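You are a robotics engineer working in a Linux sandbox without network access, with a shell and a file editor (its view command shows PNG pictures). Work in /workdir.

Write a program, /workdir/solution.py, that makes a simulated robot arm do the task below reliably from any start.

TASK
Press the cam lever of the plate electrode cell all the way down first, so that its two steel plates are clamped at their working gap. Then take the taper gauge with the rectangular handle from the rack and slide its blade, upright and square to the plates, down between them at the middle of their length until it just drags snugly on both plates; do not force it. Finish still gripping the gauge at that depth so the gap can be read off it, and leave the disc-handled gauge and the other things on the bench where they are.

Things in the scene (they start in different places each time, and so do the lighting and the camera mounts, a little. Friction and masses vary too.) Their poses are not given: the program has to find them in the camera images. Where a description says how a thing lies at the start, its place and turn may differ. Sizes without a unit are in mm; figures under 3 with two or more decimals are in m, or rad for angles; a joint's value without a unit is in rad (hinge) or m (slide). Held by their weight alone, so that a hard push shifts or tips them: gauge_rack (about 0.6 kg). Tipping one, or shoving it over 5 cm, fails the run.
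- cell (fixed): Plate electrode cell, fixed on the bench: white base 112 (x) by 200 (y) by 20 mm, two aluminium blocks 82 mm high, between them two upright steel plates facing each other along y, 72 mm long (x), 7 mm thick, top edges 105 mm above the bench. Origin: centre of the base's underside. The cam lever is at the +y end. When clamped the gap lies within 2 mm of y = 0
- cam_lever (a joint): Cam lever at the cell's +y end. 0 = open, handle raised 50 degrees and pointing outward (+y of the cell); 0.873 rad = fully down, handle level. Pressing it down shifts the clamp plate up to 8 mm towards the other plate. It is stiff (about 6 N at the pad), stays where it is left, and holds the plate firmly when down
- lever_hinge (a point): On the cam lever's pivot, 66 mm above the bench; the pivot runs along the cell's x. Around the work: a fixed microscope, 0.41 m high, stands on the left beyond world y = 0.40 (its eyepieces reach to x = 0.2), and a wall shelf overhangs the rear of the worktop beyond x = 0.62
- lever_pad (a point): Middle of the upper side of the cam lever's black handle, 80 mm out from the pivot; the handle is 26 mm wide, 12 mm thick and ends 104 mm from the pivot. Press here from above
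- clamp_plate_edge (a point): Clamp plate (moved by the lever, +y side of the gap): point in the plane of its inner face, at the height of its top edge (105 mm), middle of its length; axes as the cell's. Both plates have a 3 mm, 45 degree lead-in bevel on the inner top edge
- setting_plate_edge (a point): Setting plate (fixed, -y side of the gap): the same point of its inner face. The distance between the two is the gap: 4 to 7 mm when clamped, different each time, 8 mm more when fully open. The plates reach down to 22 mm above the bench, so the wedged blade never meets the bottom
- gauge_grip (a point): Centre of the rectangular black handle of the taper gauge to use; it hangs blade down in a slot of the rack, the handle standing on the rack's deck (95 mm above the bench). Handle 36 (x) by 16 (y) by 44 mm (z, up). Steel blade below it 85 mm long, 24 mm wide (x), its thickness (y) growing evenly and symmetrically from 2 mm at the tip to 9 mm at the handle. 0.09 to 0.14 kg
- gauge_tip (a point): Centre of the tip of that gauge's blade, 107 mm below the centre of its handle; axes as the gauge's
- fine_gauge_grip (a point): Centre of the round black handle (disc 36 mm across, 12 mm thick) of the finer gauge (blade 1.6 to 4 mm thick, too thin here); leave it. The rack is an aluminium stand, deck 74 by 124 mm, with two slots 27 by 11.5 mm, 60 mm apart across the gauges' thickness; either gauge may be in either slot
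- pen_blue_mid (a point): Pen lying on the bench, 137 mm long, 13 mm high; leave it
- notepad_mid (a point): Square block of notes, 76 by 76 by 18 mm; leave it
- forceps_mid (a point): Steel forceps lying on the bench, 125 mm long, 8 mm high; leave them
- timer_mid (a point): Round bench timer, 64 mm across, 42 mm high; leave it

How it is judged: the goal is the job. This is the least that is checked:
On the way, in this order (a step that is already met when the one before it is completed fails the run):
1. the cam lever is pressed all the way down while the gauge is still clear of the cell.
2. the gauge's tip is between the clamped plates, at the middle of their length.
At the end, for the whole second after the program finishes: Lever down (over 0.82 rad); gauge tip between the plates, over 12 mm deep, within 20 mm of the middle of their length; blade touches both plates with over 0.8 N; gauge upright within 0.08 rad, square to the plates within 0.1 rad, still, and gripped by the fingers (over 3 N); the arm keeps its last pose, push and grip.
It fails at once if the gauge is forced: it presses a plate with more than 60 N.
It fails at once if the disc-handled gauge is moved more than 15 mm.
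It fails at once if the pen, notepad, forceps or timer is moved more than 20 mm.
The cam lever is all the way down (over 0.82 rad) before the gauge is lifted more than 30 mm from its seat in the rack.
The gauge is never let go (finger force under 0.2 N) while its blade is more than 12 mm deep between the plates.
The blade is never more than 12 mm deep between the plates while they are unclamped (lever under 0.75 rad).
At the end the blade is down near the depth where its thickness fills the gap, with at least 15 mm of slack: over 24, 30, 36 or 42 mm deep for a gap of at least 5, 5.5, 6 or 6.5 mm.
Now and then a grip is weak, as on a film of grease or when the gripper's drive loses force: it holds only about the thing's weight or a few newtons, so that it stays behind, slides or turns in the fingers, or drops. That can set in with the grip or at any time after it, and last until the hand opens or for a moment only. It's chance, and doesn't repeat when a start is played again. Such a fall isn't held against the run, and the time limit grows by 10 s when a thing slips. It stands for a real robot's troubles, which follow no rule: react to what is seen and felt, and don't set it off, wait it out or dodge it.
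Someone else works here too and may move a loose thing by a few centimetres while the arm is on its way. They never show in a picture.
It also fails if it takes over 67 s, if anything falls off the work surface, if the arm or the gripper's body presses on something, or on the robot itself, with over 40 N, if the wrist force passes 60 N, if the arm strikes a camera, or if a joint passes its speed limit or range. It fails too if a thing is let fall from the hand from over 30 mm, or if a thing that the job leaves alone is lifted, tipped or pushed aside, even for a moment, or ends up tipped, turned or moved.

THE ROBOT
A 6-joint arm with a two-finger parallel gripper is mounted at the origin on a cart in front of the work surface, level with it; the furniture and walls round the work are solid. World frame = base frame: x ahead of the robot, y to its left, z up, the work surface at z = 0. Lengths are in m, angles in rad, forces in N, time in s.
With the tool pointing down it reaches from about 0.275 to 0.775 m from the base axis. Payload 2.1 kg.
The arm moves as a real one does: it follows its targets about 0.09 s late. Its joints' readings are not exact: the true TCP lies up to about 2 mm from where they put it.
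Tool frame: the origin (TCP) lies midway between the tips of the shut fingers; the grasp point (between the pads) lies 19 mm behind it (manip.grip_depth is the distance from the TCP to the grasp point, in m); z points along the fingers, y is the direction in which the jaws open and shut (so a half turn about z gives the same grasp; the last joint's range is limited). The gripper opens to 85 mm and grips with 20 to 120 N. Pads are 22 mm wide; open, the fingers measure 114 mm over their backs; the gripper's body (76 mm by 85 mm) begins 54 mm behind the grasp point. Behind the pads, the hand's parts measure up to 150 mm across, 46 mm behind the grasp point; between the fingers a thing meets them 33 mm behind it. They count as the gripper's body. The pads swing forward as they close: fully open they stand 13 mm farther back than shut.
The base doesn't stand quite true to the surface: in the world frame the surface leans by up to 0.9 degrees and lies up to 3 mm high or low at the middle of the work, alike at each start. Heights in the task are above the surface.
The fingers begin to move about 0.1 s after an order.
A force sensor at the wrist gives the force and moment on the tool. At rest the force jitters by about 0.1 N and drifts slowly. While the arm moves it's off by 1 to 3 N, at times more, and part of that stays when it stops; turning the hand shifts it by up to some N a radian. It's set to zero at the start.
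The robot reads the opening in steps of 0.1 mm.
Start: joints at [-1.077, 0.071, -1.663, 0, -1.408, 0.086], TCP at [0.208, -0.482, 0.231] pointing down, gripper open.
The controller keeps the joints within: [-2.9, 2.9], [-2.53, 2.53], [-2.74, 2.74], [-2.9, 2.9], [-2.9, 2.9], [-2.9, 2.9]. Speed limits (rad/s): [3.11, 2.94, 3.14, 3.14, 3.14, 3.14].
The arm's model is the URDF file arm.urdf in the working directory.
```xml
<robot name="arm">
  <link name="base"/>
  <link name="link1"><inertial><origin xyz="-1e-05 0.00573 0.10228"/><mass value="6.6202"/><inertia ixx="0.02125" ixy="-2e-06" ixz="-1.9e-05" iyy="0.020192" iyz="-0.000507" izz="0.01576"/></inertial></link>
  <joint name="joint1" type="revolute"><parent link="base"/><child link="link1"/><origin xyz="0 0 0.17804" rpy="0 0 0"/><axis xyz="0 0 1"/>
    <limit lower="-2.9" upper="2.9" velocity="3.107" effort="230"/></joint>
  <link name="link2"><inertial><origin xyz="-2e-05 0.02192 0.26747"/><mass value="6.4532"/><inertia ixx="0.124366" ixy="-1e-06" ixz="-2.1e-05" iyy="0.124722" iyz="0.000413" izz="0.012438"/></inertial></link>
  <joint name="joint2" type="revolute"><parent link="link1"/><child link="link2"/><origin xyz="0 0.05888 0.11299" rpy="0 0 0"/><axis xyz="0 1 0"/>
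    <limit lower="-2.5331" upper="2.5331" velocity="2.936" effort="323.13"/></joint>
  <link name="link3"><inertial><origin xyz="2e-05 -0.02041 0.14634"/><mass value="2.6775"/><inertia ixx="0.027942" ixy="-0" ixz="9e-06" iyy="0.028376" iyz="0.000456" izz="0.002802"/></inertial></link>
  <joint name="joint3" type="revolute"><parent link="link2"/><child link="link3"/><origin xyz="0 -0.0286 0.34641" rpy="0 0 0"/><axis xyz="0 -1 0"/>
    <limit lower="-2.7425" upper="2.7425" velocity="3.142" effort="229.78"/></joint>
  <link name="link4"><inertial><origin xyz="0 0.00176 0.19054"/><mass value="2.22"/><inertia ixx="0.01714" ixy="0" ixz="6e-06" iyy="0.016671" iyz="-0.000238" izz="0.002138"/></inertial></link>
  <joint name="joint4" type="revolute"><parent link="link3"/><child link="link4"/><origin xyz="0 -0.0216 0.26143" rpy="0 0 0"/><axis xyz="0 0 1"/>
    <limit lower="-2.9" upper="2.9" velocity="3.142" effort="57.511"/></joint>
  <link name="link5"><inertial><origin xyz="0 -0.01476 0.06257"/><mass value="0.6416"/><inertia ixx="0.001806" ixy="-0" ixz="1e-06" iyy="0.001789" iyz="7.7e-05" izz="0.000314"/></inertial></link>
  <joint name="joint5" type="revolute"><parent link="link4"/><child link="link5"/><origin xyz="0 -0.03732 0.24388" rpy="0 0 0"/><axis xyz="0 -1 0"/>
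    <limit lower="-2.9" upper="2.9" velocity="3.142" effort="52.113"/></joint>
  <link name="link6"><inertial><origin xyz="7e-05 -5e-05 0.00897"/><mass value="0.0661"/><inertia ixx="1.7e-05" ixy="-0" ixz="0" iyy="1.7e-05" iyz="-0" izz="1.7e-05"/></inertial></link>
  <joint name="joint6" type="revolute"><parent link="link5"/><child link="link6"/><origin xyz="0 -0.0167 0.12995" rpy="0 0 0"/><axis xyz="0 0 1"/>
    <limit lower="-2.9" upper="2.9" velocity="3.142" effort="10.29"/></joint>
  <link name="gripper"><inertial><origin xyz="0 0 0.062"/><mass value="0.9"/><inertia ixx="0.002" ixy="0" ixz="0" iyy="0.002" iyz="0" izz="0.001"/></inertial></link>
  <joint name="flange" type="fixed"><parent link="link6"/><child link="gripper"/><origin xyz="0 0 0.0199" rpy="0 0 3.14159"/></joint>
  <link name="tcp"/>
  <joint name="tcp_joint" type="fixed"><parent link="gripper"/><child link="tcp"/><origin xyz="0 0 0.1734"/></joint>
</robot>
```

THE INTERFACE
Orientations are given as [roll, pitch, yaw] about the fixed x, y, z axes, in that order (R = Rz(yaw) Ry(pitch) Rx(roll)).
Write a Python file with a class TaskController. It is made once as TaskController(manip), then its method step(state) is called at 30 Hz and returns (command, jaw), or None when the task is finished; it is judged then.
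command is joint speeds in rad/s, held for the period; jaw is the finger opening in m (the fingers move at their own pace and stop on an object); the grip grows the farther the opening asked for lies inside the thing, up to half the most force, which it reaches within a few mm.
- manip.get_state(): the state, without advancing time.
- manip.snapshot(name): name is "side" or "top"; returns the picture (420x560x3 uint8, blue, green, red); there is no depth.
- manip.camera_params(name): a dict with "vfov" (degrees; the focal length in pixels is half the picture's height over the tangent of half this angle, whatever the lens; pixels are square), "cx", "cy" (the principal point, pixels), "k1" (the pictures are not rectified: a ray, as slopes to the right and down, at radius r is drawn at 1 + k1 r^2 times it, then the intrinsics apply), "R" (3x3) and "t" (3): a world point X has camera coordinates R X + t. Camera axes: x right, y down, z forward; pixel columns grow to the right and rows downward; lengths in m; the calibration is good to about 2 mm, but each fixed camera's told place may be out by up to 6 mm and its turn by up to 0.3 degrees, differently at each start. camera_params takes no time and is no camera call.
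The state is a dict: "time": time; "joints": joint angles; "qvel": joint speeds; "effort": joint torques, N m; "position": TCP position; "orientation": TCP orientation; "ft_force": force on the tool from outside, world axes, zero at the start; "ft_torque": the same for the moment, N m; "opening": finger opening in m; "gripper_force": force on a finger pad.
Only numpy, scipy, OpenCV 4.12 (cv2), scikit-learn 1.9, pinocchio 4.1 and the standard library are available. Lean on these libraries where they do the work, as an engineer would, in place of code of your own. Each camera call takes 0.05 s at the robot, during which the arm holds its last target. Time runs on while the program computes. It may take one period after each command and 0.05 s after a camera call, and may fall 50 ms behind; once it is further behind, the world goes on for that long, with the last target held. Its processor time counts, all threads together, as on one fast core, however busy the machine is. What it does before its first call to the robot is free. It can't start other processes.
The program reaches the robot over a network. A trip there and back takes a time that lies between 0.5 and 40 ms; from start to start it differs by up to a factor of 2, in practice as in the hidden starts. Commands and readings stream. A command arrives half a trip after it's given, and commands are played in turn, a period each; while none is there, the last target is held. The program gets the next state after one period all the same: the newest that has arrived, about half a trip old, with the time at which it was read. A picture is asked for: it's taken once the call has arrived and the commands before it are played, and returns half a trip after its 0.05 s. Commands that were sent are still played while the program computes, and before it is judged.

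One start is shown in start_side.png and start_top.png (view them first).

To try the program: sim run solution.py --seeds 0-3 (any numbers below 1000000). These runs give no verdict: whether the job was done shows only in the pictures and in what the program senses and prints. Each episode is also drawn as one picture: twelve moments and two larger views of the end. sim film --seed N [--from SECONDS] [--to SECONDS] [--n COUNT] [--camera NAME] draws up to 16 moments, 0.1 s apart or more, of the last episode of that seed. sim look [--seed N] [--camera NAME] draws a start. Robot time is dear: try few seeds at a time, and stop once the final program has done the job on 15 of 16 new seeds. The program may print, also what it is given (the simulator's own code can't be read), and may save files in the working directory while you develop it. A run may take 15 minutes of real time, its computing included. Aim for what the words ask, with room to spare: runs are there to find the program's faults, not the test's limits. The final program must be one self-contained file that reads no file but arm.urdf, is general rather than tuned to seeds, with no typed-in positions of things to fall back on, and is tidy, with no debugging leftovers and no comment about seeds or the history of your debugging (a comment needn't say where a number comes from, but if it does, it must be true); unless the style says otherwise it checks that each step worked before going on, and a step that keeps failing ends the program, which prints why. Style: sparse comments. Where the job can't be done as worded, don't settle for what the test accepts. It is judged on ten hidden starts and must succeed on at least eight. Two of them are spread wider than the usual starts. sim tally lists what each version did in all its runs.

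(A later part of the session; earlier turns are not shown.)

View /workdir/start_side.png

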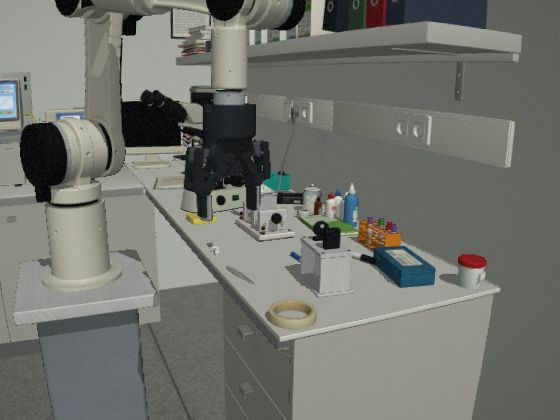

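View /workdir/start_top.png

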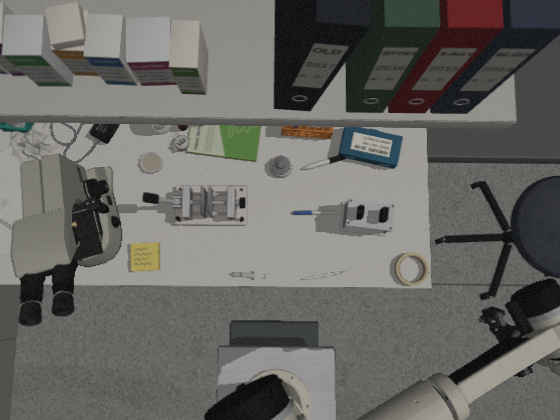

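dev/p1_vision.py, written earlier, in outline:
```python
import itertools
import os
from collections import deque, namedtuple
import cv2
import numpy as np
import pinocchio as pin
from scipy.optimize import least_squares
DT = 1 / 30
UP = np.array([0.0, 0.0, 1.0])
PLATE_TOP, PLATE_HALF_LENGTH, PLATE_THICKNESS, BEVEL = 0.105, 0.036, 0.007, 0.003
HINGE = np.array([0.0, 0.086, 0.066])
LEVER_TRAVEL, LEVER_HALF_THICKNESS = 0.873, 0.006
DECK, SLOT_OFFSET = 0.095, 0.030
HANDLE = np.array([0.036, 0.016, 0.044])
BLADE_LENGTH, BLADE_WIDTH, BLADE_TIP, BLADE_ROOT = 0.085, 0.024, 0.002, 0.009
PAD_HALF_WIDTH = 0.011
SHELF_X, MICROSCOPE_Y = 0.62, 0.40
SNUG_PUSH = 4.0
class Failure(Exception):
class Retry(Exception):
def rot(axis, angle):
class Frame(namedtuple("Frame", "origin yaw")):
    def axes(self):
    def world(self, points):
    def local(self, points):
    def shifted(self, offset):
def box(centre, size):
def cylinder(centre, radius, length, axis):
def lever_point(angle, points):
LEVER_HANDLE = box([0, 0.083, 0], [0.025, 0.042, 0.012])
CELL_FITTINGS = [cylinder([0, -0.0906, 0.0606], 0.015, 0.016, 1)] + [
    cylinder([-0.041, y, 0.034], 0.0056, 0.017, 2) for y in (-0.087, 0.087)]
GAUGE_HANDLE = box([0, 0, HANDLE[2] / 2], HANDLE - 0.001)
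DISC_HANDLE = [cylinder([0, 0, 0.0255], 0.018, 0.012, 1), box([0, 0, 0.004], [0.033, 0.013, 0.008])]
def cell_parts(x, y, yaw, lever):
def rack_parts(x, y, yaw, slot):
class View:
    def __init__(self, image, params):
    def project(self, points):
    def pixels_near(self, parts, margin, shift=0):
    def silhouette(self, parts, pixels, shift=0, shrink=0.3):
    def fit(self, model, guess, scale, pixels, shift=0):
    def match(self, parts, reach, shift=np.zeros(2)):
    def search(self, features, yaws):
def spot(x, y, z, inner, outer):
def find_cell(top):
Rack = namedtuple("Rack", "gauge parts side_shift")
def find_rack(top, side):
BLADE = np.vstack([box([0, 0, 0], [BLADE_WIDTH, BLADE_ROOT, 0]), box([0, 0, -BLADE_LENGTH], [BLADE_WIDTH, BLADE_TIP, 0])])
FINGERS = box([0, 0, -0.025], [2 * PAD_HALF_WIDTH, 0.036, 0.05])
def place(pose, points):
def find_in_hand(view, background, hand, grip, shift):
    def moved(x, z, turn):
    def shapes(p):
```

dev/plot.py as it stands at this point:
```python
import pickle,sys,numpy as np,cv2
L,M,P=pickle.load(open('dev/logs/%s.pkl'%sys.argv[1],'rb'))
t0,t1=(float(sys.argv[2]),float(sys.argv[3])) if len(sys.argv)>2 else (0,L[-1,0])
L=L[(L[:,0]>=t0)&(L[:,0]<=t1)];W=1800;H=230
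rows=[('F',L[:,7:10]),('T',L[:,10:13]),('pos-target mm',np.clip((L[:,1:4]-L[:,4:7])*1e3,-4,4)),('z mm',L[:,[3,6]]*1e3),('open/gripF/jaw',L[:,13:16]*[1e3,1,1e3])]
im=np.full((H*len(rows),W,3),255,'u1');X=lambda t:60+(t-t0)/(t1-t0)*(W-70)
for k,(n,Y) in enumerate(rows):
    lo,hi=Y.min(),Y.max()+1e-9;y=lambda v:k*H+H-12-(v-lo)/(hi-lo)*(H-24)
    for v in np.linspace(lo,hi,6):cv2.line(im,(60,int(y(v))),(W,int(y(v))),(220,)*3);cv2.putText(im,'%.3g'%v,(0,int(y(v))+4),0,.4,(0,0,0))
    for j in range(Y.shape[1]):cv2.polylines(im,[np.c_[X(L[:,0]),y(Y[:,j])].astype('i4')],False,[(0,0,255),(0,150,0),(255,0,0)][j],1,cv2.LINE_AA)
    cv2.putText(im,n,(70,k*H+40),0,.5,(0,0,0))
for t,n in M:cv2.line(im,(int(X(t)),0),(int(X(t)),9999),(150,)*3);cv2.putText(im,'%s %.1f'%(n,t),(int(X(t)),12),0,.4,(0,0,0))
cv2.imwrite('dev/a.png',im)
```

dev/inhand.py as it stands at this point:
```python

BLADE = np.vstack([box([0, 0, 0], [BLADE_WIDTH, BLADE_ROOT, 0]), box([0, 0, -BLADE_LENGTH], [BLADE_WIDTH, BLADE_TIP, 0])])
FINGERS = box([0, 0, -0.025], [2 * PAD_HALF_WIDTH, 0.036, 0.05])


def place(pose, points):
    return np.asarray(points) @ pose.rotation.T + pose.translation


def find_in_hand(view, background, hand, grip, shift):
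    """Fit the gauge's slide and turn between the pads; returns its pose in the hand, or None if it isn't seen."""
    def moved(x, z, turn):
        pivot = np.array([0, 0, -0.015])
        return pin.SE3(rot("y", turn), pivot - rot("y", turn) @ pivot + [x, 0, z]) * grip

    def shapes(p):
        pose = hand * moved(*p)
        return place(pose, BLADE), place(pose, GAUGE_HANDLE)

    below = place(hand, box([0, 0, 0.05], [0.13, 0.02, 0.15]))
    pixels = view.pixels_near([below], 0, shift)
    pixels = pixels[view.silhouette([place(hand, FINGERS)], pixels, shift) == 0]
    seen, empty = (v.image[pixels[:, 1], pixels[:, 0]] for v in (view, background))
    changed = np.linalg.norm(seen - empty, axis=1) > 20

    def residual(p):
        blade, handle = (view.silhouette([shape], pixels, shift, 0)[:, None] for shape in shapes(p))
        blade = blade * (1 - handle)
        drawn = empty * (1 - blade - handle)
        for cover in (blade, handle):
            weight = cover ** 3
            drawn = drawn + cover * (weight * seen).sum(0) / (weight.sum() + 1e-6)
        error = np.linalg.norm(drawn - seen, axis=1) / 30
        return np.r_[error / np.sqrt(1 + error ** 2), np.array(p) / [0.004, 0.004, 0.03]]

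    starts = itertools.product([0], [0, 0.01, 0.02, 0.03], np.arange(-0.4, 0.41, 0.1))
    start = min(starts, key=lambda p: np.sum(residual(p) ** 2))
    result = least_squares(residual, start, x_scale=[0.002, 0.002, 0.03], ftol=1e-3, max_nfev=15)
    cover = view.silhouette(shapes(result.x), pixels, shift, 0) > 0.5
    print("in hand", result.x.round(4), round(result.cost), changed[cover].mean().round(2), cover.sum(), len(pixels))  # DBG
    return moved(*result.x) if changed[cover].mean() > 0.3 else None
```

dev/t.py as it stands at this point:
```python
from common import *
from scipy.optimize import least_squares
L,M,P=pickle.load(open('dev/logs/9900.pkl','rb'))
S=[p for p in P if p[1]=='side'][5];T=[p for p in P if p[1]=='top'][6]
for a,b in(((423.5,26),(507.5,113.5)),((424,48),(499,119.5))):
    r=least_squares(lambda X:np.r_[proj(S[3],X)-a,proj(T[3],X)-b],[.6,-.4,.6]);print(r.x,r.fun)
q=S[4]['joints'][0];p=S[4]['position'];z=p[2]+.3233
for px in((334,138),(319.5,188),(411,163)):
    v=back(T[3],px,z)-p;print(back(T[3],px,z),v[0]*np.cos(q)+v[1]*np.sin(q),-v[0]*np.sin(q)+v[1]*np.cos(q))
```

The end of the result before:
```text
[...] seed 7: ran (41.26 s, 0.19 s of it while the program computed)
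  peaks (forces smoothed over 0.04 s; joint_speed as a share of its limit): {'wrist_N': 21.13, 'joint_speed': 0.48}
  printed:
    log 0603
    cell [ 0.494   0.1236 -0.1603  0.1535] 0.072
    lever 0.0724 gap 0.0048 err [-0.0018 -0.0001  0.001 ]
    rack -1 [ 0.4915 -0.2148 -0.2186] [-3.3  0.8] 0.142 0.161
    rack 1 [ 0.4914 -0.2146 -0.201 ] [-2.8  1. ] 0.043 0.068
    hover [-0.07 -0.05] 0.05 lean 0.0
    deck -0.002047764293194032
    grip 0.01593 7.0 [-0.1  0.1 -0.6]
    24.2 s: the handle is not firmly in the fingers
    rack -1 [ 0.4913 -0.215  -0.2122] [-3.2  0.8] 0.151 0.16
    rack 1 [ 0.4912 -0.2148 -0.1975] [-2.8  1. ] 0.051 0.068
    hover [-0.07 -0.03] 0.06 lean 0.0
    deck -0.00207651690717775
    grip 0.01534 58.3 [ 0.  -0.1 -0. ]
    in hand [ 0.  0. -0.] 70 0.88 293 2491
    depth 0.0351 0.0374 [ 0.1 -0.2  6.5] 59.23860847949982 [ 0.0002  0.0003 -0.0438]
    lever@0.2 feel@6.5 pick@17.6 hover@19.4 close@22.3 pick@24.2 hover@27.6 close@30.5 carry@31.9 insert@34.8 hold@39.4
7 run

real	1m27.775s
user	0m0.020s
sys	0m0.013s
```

```bash
cd /workdir; cat > dev/inhand.py <<'E'

BLADE = np.vstack([box([0, 0, 0], [BLADE_WIDTH, BLADE_ROOT, 0]),
                   box([0, 0, -BLADE_LENGTH], [BLADE_WIDTH, BLADE_TIP, 0])])
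FINGERS = box([0, 0, -0.025], [2 * PAD_HALF_WIDTH, 0.036, 0.05])


def place(pose, points):
    return np.asarray(points) @ pose.rotation.T + pose.translation


def find_in_hand(view, background, shift, hand, grip, hidden):
    """The gauge's pose in the hand, from how far it has slid and turned between the pads; None if it isn't seen.

    Handle and blade are drawn over the background picture; the pixels of the `hidden` shapes are left out.
    """
    def moved(x, z, turn):
        pivot = np.array([0, 0, -0.015])
        return pin.SE3(rot("y", turn), pivot - rot("y", turn) @ pivot + [x, 0, z]) * grip

    def covers(p, pixels):
        pose = hand * moved(*p)
        blade, handle = (view.silhouette([place(pose, shape)], pixels, shift, 0) for shape in (BLADE, GAUGE_HANDLE))
        return blade * (1 - handle), handle

    pixels = view.pixels_near([place(hand * grip, box([0, 0, -0.05], [0.13, 0.02, 0.16]))], 0, shift)
    pixels = pixels[view.silhouette([place(hand, FINGERS), *hidden], pixels, shift) == 0]
    seen, empty = (v.image[pixels[:, 1], pixels[:, 0]] for v in (view, background))
    dark = view.dark[pixels[:, 1], pixels[:, 0]]
    changed = np.linalg.norm(seen - empty, axis=1) > 15

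    def residual(p):
        blade, handle = covers(p, pixels)
        drawn = empty * (1 - blade - handle)[:, None]
        for cover, weight in ((blade, blade ** 3 * (1 - dark)), (handle, handle ** 3 * dark)):
            drawn = drawn + cover[:, None] * (weight @ seen) / (weight.sum() + 1e-6)
        error = np.linalg.norm(drawn - seen, axis=1) / 30
        return np.r_[error / np.sqrt(1 + error ** 2), np.asarray(p) / [0.005, 0.01, 0.1]]

    starts = np.array(list(itertools.product([-0.008, 0, 0.008], np.arange(-0.01, 0.04, 0.01),
                                             np.arange(-0.4, 0.41, 0.1))))
    start = min(starts, key=lambda p: np.sum(residual(p) ** 2))
    best = start + least_squares(lambda d: residual(start + d), np.zeros(3), x_scale=[0.003, 0.003, 0.04],
                                 ftol=1e-3, max_nfev=20).x
    cover = sum(covers(best, pixels)) > 0.5
    print("in hand", best.round(4), round(np.sum(residual(best) ** 2)), changed[cover].mean().round(2), cover.sum(), len(pixels))  # DBG
    return moved(*best) if changed[cover].sum() > 0.25 * max(cover.sum(), 40) else None

E
python3 - <<'E'
s=open('dev/p1_vision.py').read()
s=s[:s.index('\nBLADE = np.vstack')]
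open('dev/p1_vision.py','w').write(s+open('dev/inhand.py').read())
E
cat > dev/th.py <<'E'
from p1_vision import *
import pickle,glob,time
def load(f):
    f=open(f,'rb');o=[]
    while 1:
        try:o.append(pickle.load(f))
        except EOFError:return o
if __name__=='__main__':
  for f in sorted(glob.glob('dev/logs/*.pics')):
    P=load(f);i=[k for k,p in enumerate(P) if p[4]][0];v=View(*P[i][2:4]);b=View(*P[i-1][2:4]);h,g,s=P[i][4];h=pin.SE3(h);g=pin.SE3(g);print(f)
    for x,z,t in((0,0,0),(0,-.007,.13),(.004,-.023,-.27),(-.005,.006,.05)):
        pv=np.array([0,0,-.015]);m=pin.SE3(rot('y',t),pv-rot('y',t)@pv+[x,0,z]);t0=time.process_time()
        r=find_in_hand(v,b,s,h,m*g,[]);e=g.inverse()*r;print('      ->',(e.translation*1e3).round(1),pin.log3(e.rotation)[1].round(3),round(time.process_time()-t0,2))
E
OMP_NUM_THREADS=1 OPENBLAS_NUM_THREADS=1 python3 dev/th.py | paste - - 
```

```text
dev/logs/0603.pics	in hand [ 0.0012 -0.0012  0.0052] 137 0.97 291 2671
      -> [1.3 0.  1.2] -0.005 0.06	in hand [ 0.0003  0.001  -0.1239] 141 0.96 275 2642
      -> [1.3 0.  5.9] -0.006 0.06	in hand [0.0044 0.0216 0.2625] 129 0.98 290 2636
      -> [2.2 0.  1.7] 0.007 0.06	in hand [ 0.0073 -0.0073 -0.0533] 149 1.0 278 2704
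      -> [1.9 0.  1.5] 0.003 0.06	dev/logs/1692.pics
in hand [ 0.0004 -0.0021 -0.0179] 197 0.92 289 2764	      -> [0.1 0.  2.1] 0.018 0.06
in hand [-0.0006  0.0029 -0.1482] 191 0.91 278 2718	      -> [0.1 0.  4. ] 0.018 0.06
in hand [0.0007 0.0205 0.2737] 178 0.97 284 2740	      -> [-1.6  0.   2.7] -0.004 0.06
in hand [ 0.0032 -0.0096 -0.0401] 196 0.97 274 2795	      -> [-1.8  0.   3.9] -0.01 0.06
dev/logs/3729.pics	in hand [ 0.0034  0.0006 -0.012 ] 127 0.8 242 2208
      -> [ 3.2  0.  -0.5] 0.012 0.06	in hand [ 0.0025  0.0077 -0.1359] 134 0.8 245 2247
      -> [ 3.4  0.  -0.6] 0.006 0.05	in hand [0.0058 0.0206 0.2587] 180 0.79 233 2191
      -> [3.5 0.  2.8] 0.011 0.06	in hand [ 0.009  -0.0081 -0.0574] 149 0.79 228 2289
      -> [3.5 0.  2.5] 0.007 0.05	dev/logs/5058.pics
in hand [-0.0003 -0.0008  0.0091] 150 1.0 242 2451	      -> [-0.2  0.   0.8] -0.009 0.06
in hand [-0.0009  0.0027 -0.1265] 137 1.0 229 2370	      -> [0.1 0.  4.3] -0.004 0.06
in hand [0.0024 0.022  0.2739] 148 1.0 241 2337	      -> [0.1 0.  1.2] -0.004 0.05
in hand [ 0.0052 -0.01   -0.0455] 163 1.0 228 2418	      -> [0.  0.  4.3] -0.004 0.05
dev/logs/5991.pics	in hand [-0.0005 -0.0056  0.0012] 167 0.93 299 2886
      -> [-1.   0.   5.5] -0.001 0.07	in hand [-0.0013  0.0014 -0.1301] 156 0.93 305 2834
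      -> [-1.   0.   5.5] 0.0 0.06	in hand [0.0016 0.0202 0.2694] 169 0.92 323 2848
      -> [-0.9  0.   3. ] 0.001 0.07	in hand [ 0.0045 -0.0089 -0.0475] 168 0.93 301 2890
      -> [-1.1 -0.   3. ] -0.002 0.06	dev/logs/6415.pics
in hand [-0.0005 -0.003  -0.0027] 232 0.95 278 2676	      -> [-0.5  0.   3. ] 0.003 0.06
in hand [-0.0016 -0.0006 -0.1451] 295 0.96 257 2609	      -> [-0.8  0.   7.5] 0.015 0.06
in hand [2.000e-04 2.010e-02 2.897e-01] 187 0.92 296 2659	      -> [-2.2  0.   3.1] -0.02 0.05
in hand [ 0.0021 -0.009  -0.0244] 219 0.94 279 2693	      -> [-2.5  0.   3.1] -0.026 0.06
dev/logs/9900.pics	in hand [ 0.0012 -0.0001 -0.0144] 136 0.72 318 2841
      -> [ 0.9 -0.   0.1] 0.014 0.06	in hand [ 0.0002  0.006  -0.1449] 140 0.73 326 2781
      -> [ 1.  -0.   0.9] 0.015 0.08	in hand [0.0021 0.0206 0.2734] 187 0.69 319 2801
      -> [-0.2 -0.   2.6] -0.003 0.06	in hand [ 0.0066 -0.0065 -0.0639] 138 0.72 311 2879
      -> [ 0.9 -0.   0.8] 0.014 0.06
```

```bash
cd /workdir; sed -i 's/^FINGERS = .*/FINGERS = box([0, 0, -0.03], [2 * PAD_HALF_WIDTH, 0.03, 0.05])/' dev/p1_vision.py; OMP_NUM_THREADS=1 OPENBLAS_NUM_THREADS=1 python3 dev/th.py | grep -- '->' | paste - - - - | tr -s ' '
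cat > dev/t.py <<'E'
from th import *
ims=[]
for f in sorted(glob.glob('dev/logs/*.pics')):
    P=load(f);i=[k for k,p in enumerate(P) if p[4]][0];v=View(*P[i][2:4]);b=View(*P[i-1][2:4]);h,g,s=P[i][4];h=pin.SE3(h);g=pin.SE3(g)
    r=find_in_hand(v,b,s,h,g,[]);m=(v.project(h.translation)+s).astype(int)-[20,25];col=[]
    for im in(P[i][2],P[-1][2]):
      a=cv2.resize(im[m[1]:m[1]+75,m[0]:m[0]+40],None,fx=7,fy=7,interpolation=cv2.INTER_CUBIC);col.append(a)
    for gg,c in((g,(0,255,0)),(r,(0,0,255))):
        for q in(BLADE,GAUGE_HANDLE):cv2.polylines(col[0],[cv2.convexHull(((v.project(place(h*gg,q))+s-m+.5)*7).astype('i4'))],True,c)
    ims.append(np.vstack(col))
cv2.imwrite('dev/a.png',np.hstack(ims))
E
python3 dev/t.py >/dev/null
```

View /workdir/dev/a.png

```text
 -> [1.2 0. 1.1] -0.006 0.07	 -> [1.3 0. 6. ] -0.006 0.06	 -> [2.2 0. 1.4] 0.008 0.07	 -> [1.9 0. 1.3] 0.003 0.07
 -> [0.1 0. 2.1] 0.019 0.06	 -> [-1.9 0. 3.9] -0.011 0.06	 -> [-1.8 0. 2.8] -0.009 0.06	 -> [-1.9 0. 3.9] -0.011 0.05
 -> [ 3. 0. -0.4] 0.007 0.05	 -> [ 3.1 0. -0.4] 0.003 0.06	 -> [3.4 0. 2.4] 0.007 0.06	 -> [3.1 0. 1.9] 0.003 0.06
 -> [-0.2 0. 0.8] -0.01 0.06	 -> [-0. 0. 4.4] -0.005 0.06	 -> [0. 0. 1.1] -0.006 0.06	 -> [-0. 0. 4.3] -0.006 0.06
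 -> [-1. 0. 8.2] -0.001 0.06	 -> [-1. 0. 5.5] 0.0 0.07	 -> [-0.9 -0. 2.8] 0.001 0.06	 -> [-1.1 -0. 3. ] 0.006 0.07
 -> [-0.6 0. 3. ] 0.002 0.06	 -> [-0.6 0. 3.1] 0.001 0.07	 -> [-0.6 0. 3.1] 0.001 0.06	 -> [-0.6 0. 3. ] 0.002 0.06
 -> [ 0.9 -0. 0.4] 0.015 0.06	 -> [-0.1 -0. 5.6] -0.009 0.07	 -> [-0.3 -0. 2.9] -0.004 0.06	 -> [ 0.9 -0. 3.1] 0.014 0.06
```

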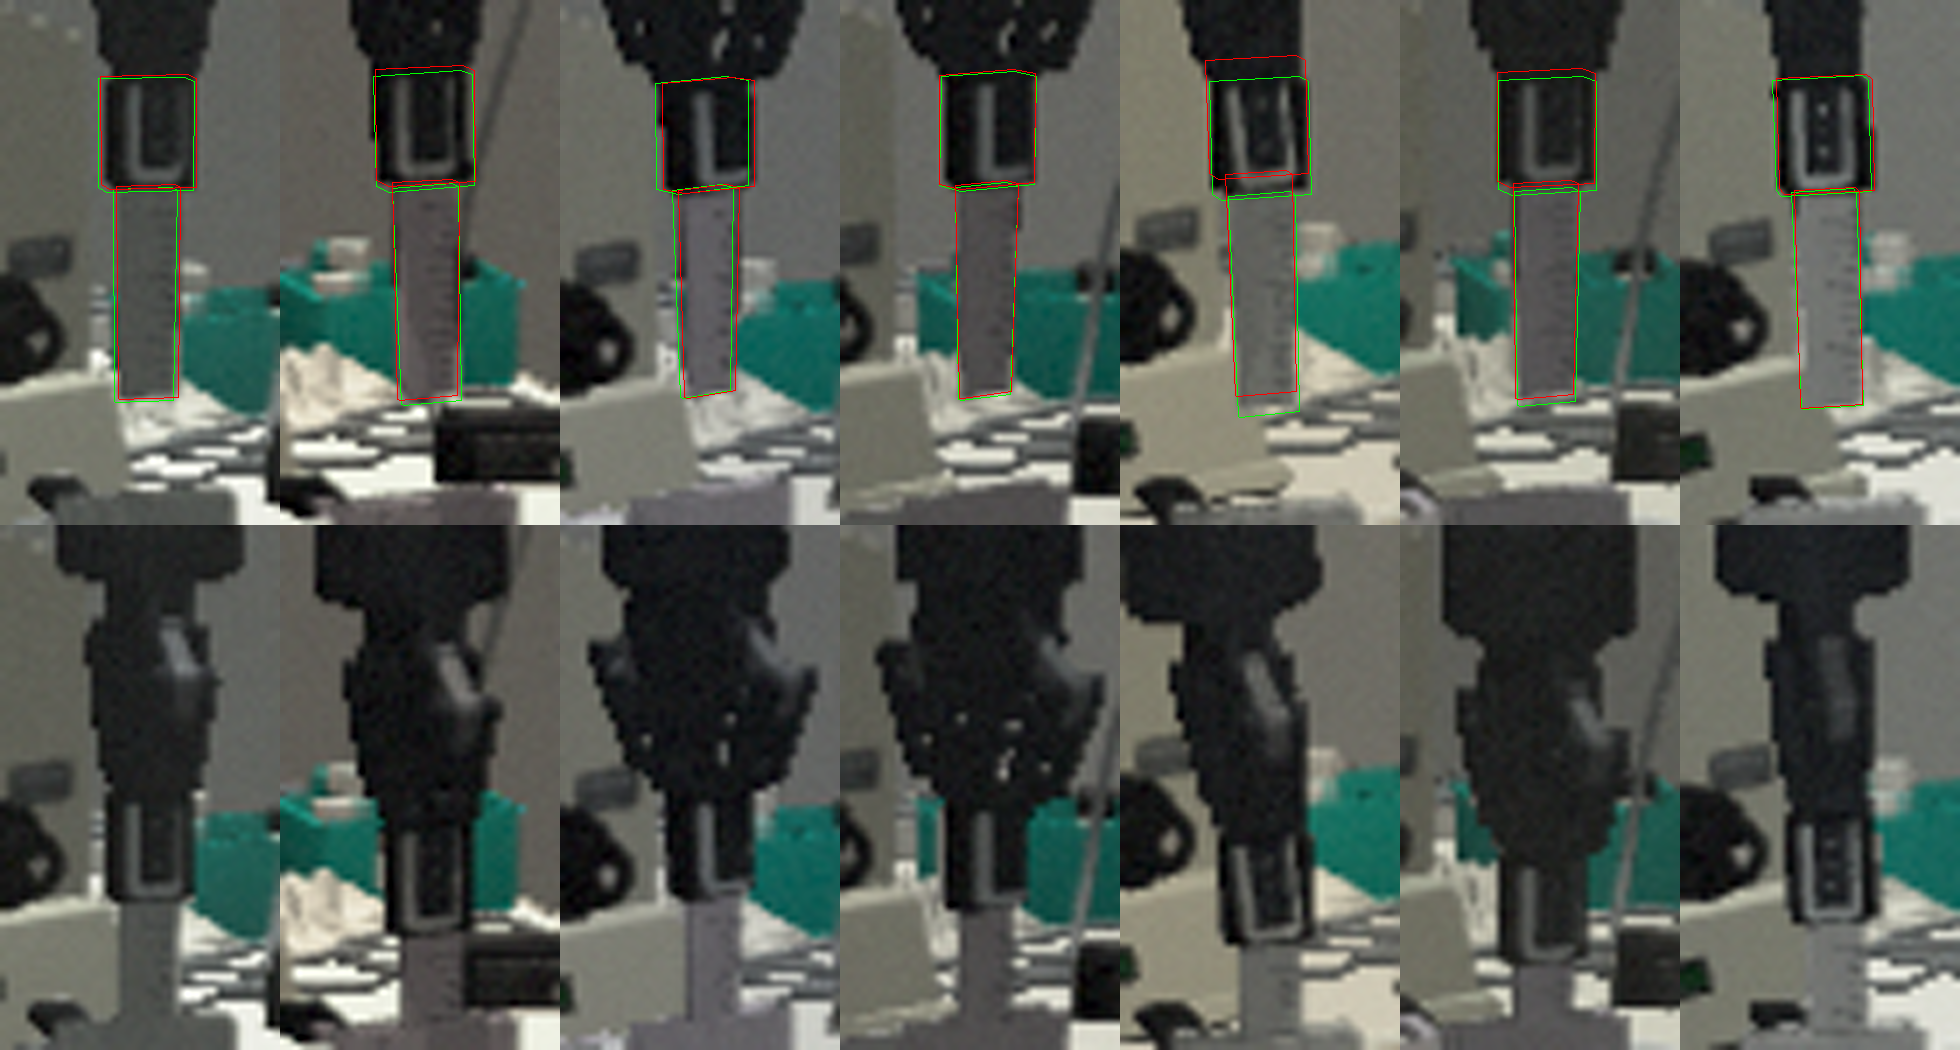

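```bash
cd /workdir; python3 - <<'E'
s=open('dev/p1_vision.py').read()
s=s.replace("FINGERS = box([0, 0, -0.03], [2 * PAD_HALF_WIDTH, 0.03, 0.05])","FINGERS = box([0, 0, -0.025], [2 * PAD_HALF_WIDTH, 0.03, 0.05])")
s=s.replace("import least_squares","import least_squares, minimize")
s=s.replace("def residual(p):\n        blade","def cost(p):\n        blade")
s=s.replace('''        error = np.linalg.norm(drawn - seen, axis=1) / 30
        return np.r_[error / np.sqrt(1 + error ** 2), np.asarray(p) / [0.005, 0.01, 0.1]]
''','''        error = ((drawn - seen) ** 2).sum(1) / 30 ** 2
        return np.log1p(error).sum() + np.sum((p / [0.004, 0.008, 0.05]) ** 2)
''')
a=s.index("    start = min(starts");b=s.index("    cover = sum(covers")
s=s[:a]+'''    start = min(starts, key=cost)
    simplex = start + np.vstack([np.zeros(3), np.diag([0.003, 0.005, 0.04])])
    best = minimize(cost, start, method="Nelder-Mead", options={"initial_simplex": simplex, "maxfev": 80}).x
'''+s[b:]
s=s.replace("round(np.sum(residual(best) ** 2))","round(cost(best))")
open('dev/p1_vision.py','w').write(s)
E
OMP_NUM_THREADS=1 OPENBLAS_NUM_THREADS=1 python3 dev/th.py | grep -- '->' | paste - - - - | tr -s ' '; python3 dev/plot.py 5991
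```

View /workdir/dev/a.png

```text
 -> [1.7 0. 1.3] 0.0 0.08	 -> [1.6 0. 1.3] -0.002 0.08	 -> [2. 0. 1.4] 0.004 0.08	 -> [1.7 0. 1.3] -0.001 0.08
 -> [-1.7 0. 2.7] -0.01 0.08	 -> [-1.7 0. 2.7] -0.011 0.08	 -> [-1.7 0. 3.7] -0.006 0.07	 -> [-1.7 0. 2.7] -0.011 0.07
 -> [ 3.4 0. -0.5] 0.007 0.06	 -> [ 3.4 0. -0.4] 0.005 0.06	 -> [ 3.4 0. -0.4] 0.012 0.06	 -> [ 3.4 0. -0.5] 0.006 0.07
 -> [0.2 0. 1. ] -0.004 0.07	 -> [0.2 0. 1. ] -0.005 0.07	 -> [0.4 0. 1.1] -0.0 0.07	 -> [0.2 0. 1. ] -0.005 0.07
 -> [-0.9 0. 2.8] 0.001 0.08	 -> [-0.8 0. 2.8] 0.001 0.08	 -> [-0.8 0. 2.9] 0.004 0.08	 -> [-1. -0. 2.8] -0.001 0.08
 -> [-0.7 0. 3.1] 0.001 0.07	 -> [-0.7 0. 3.1] 0.0 0.07	 -> [-0.7 0. 3.3] 0.003 0.07	 -> [-0.7 0. 3.1] -0.0 0.07
 -> [ 0.9 -0. 0.4] 0.012 0.07	 -> [ 0.9 -0. 0.3] 0.01 0.07	 -> [ 0.9 -0. 0.4] 0.013 0.07	 -> [ 0.9 -0. 0.4] 0.01 0.07
```

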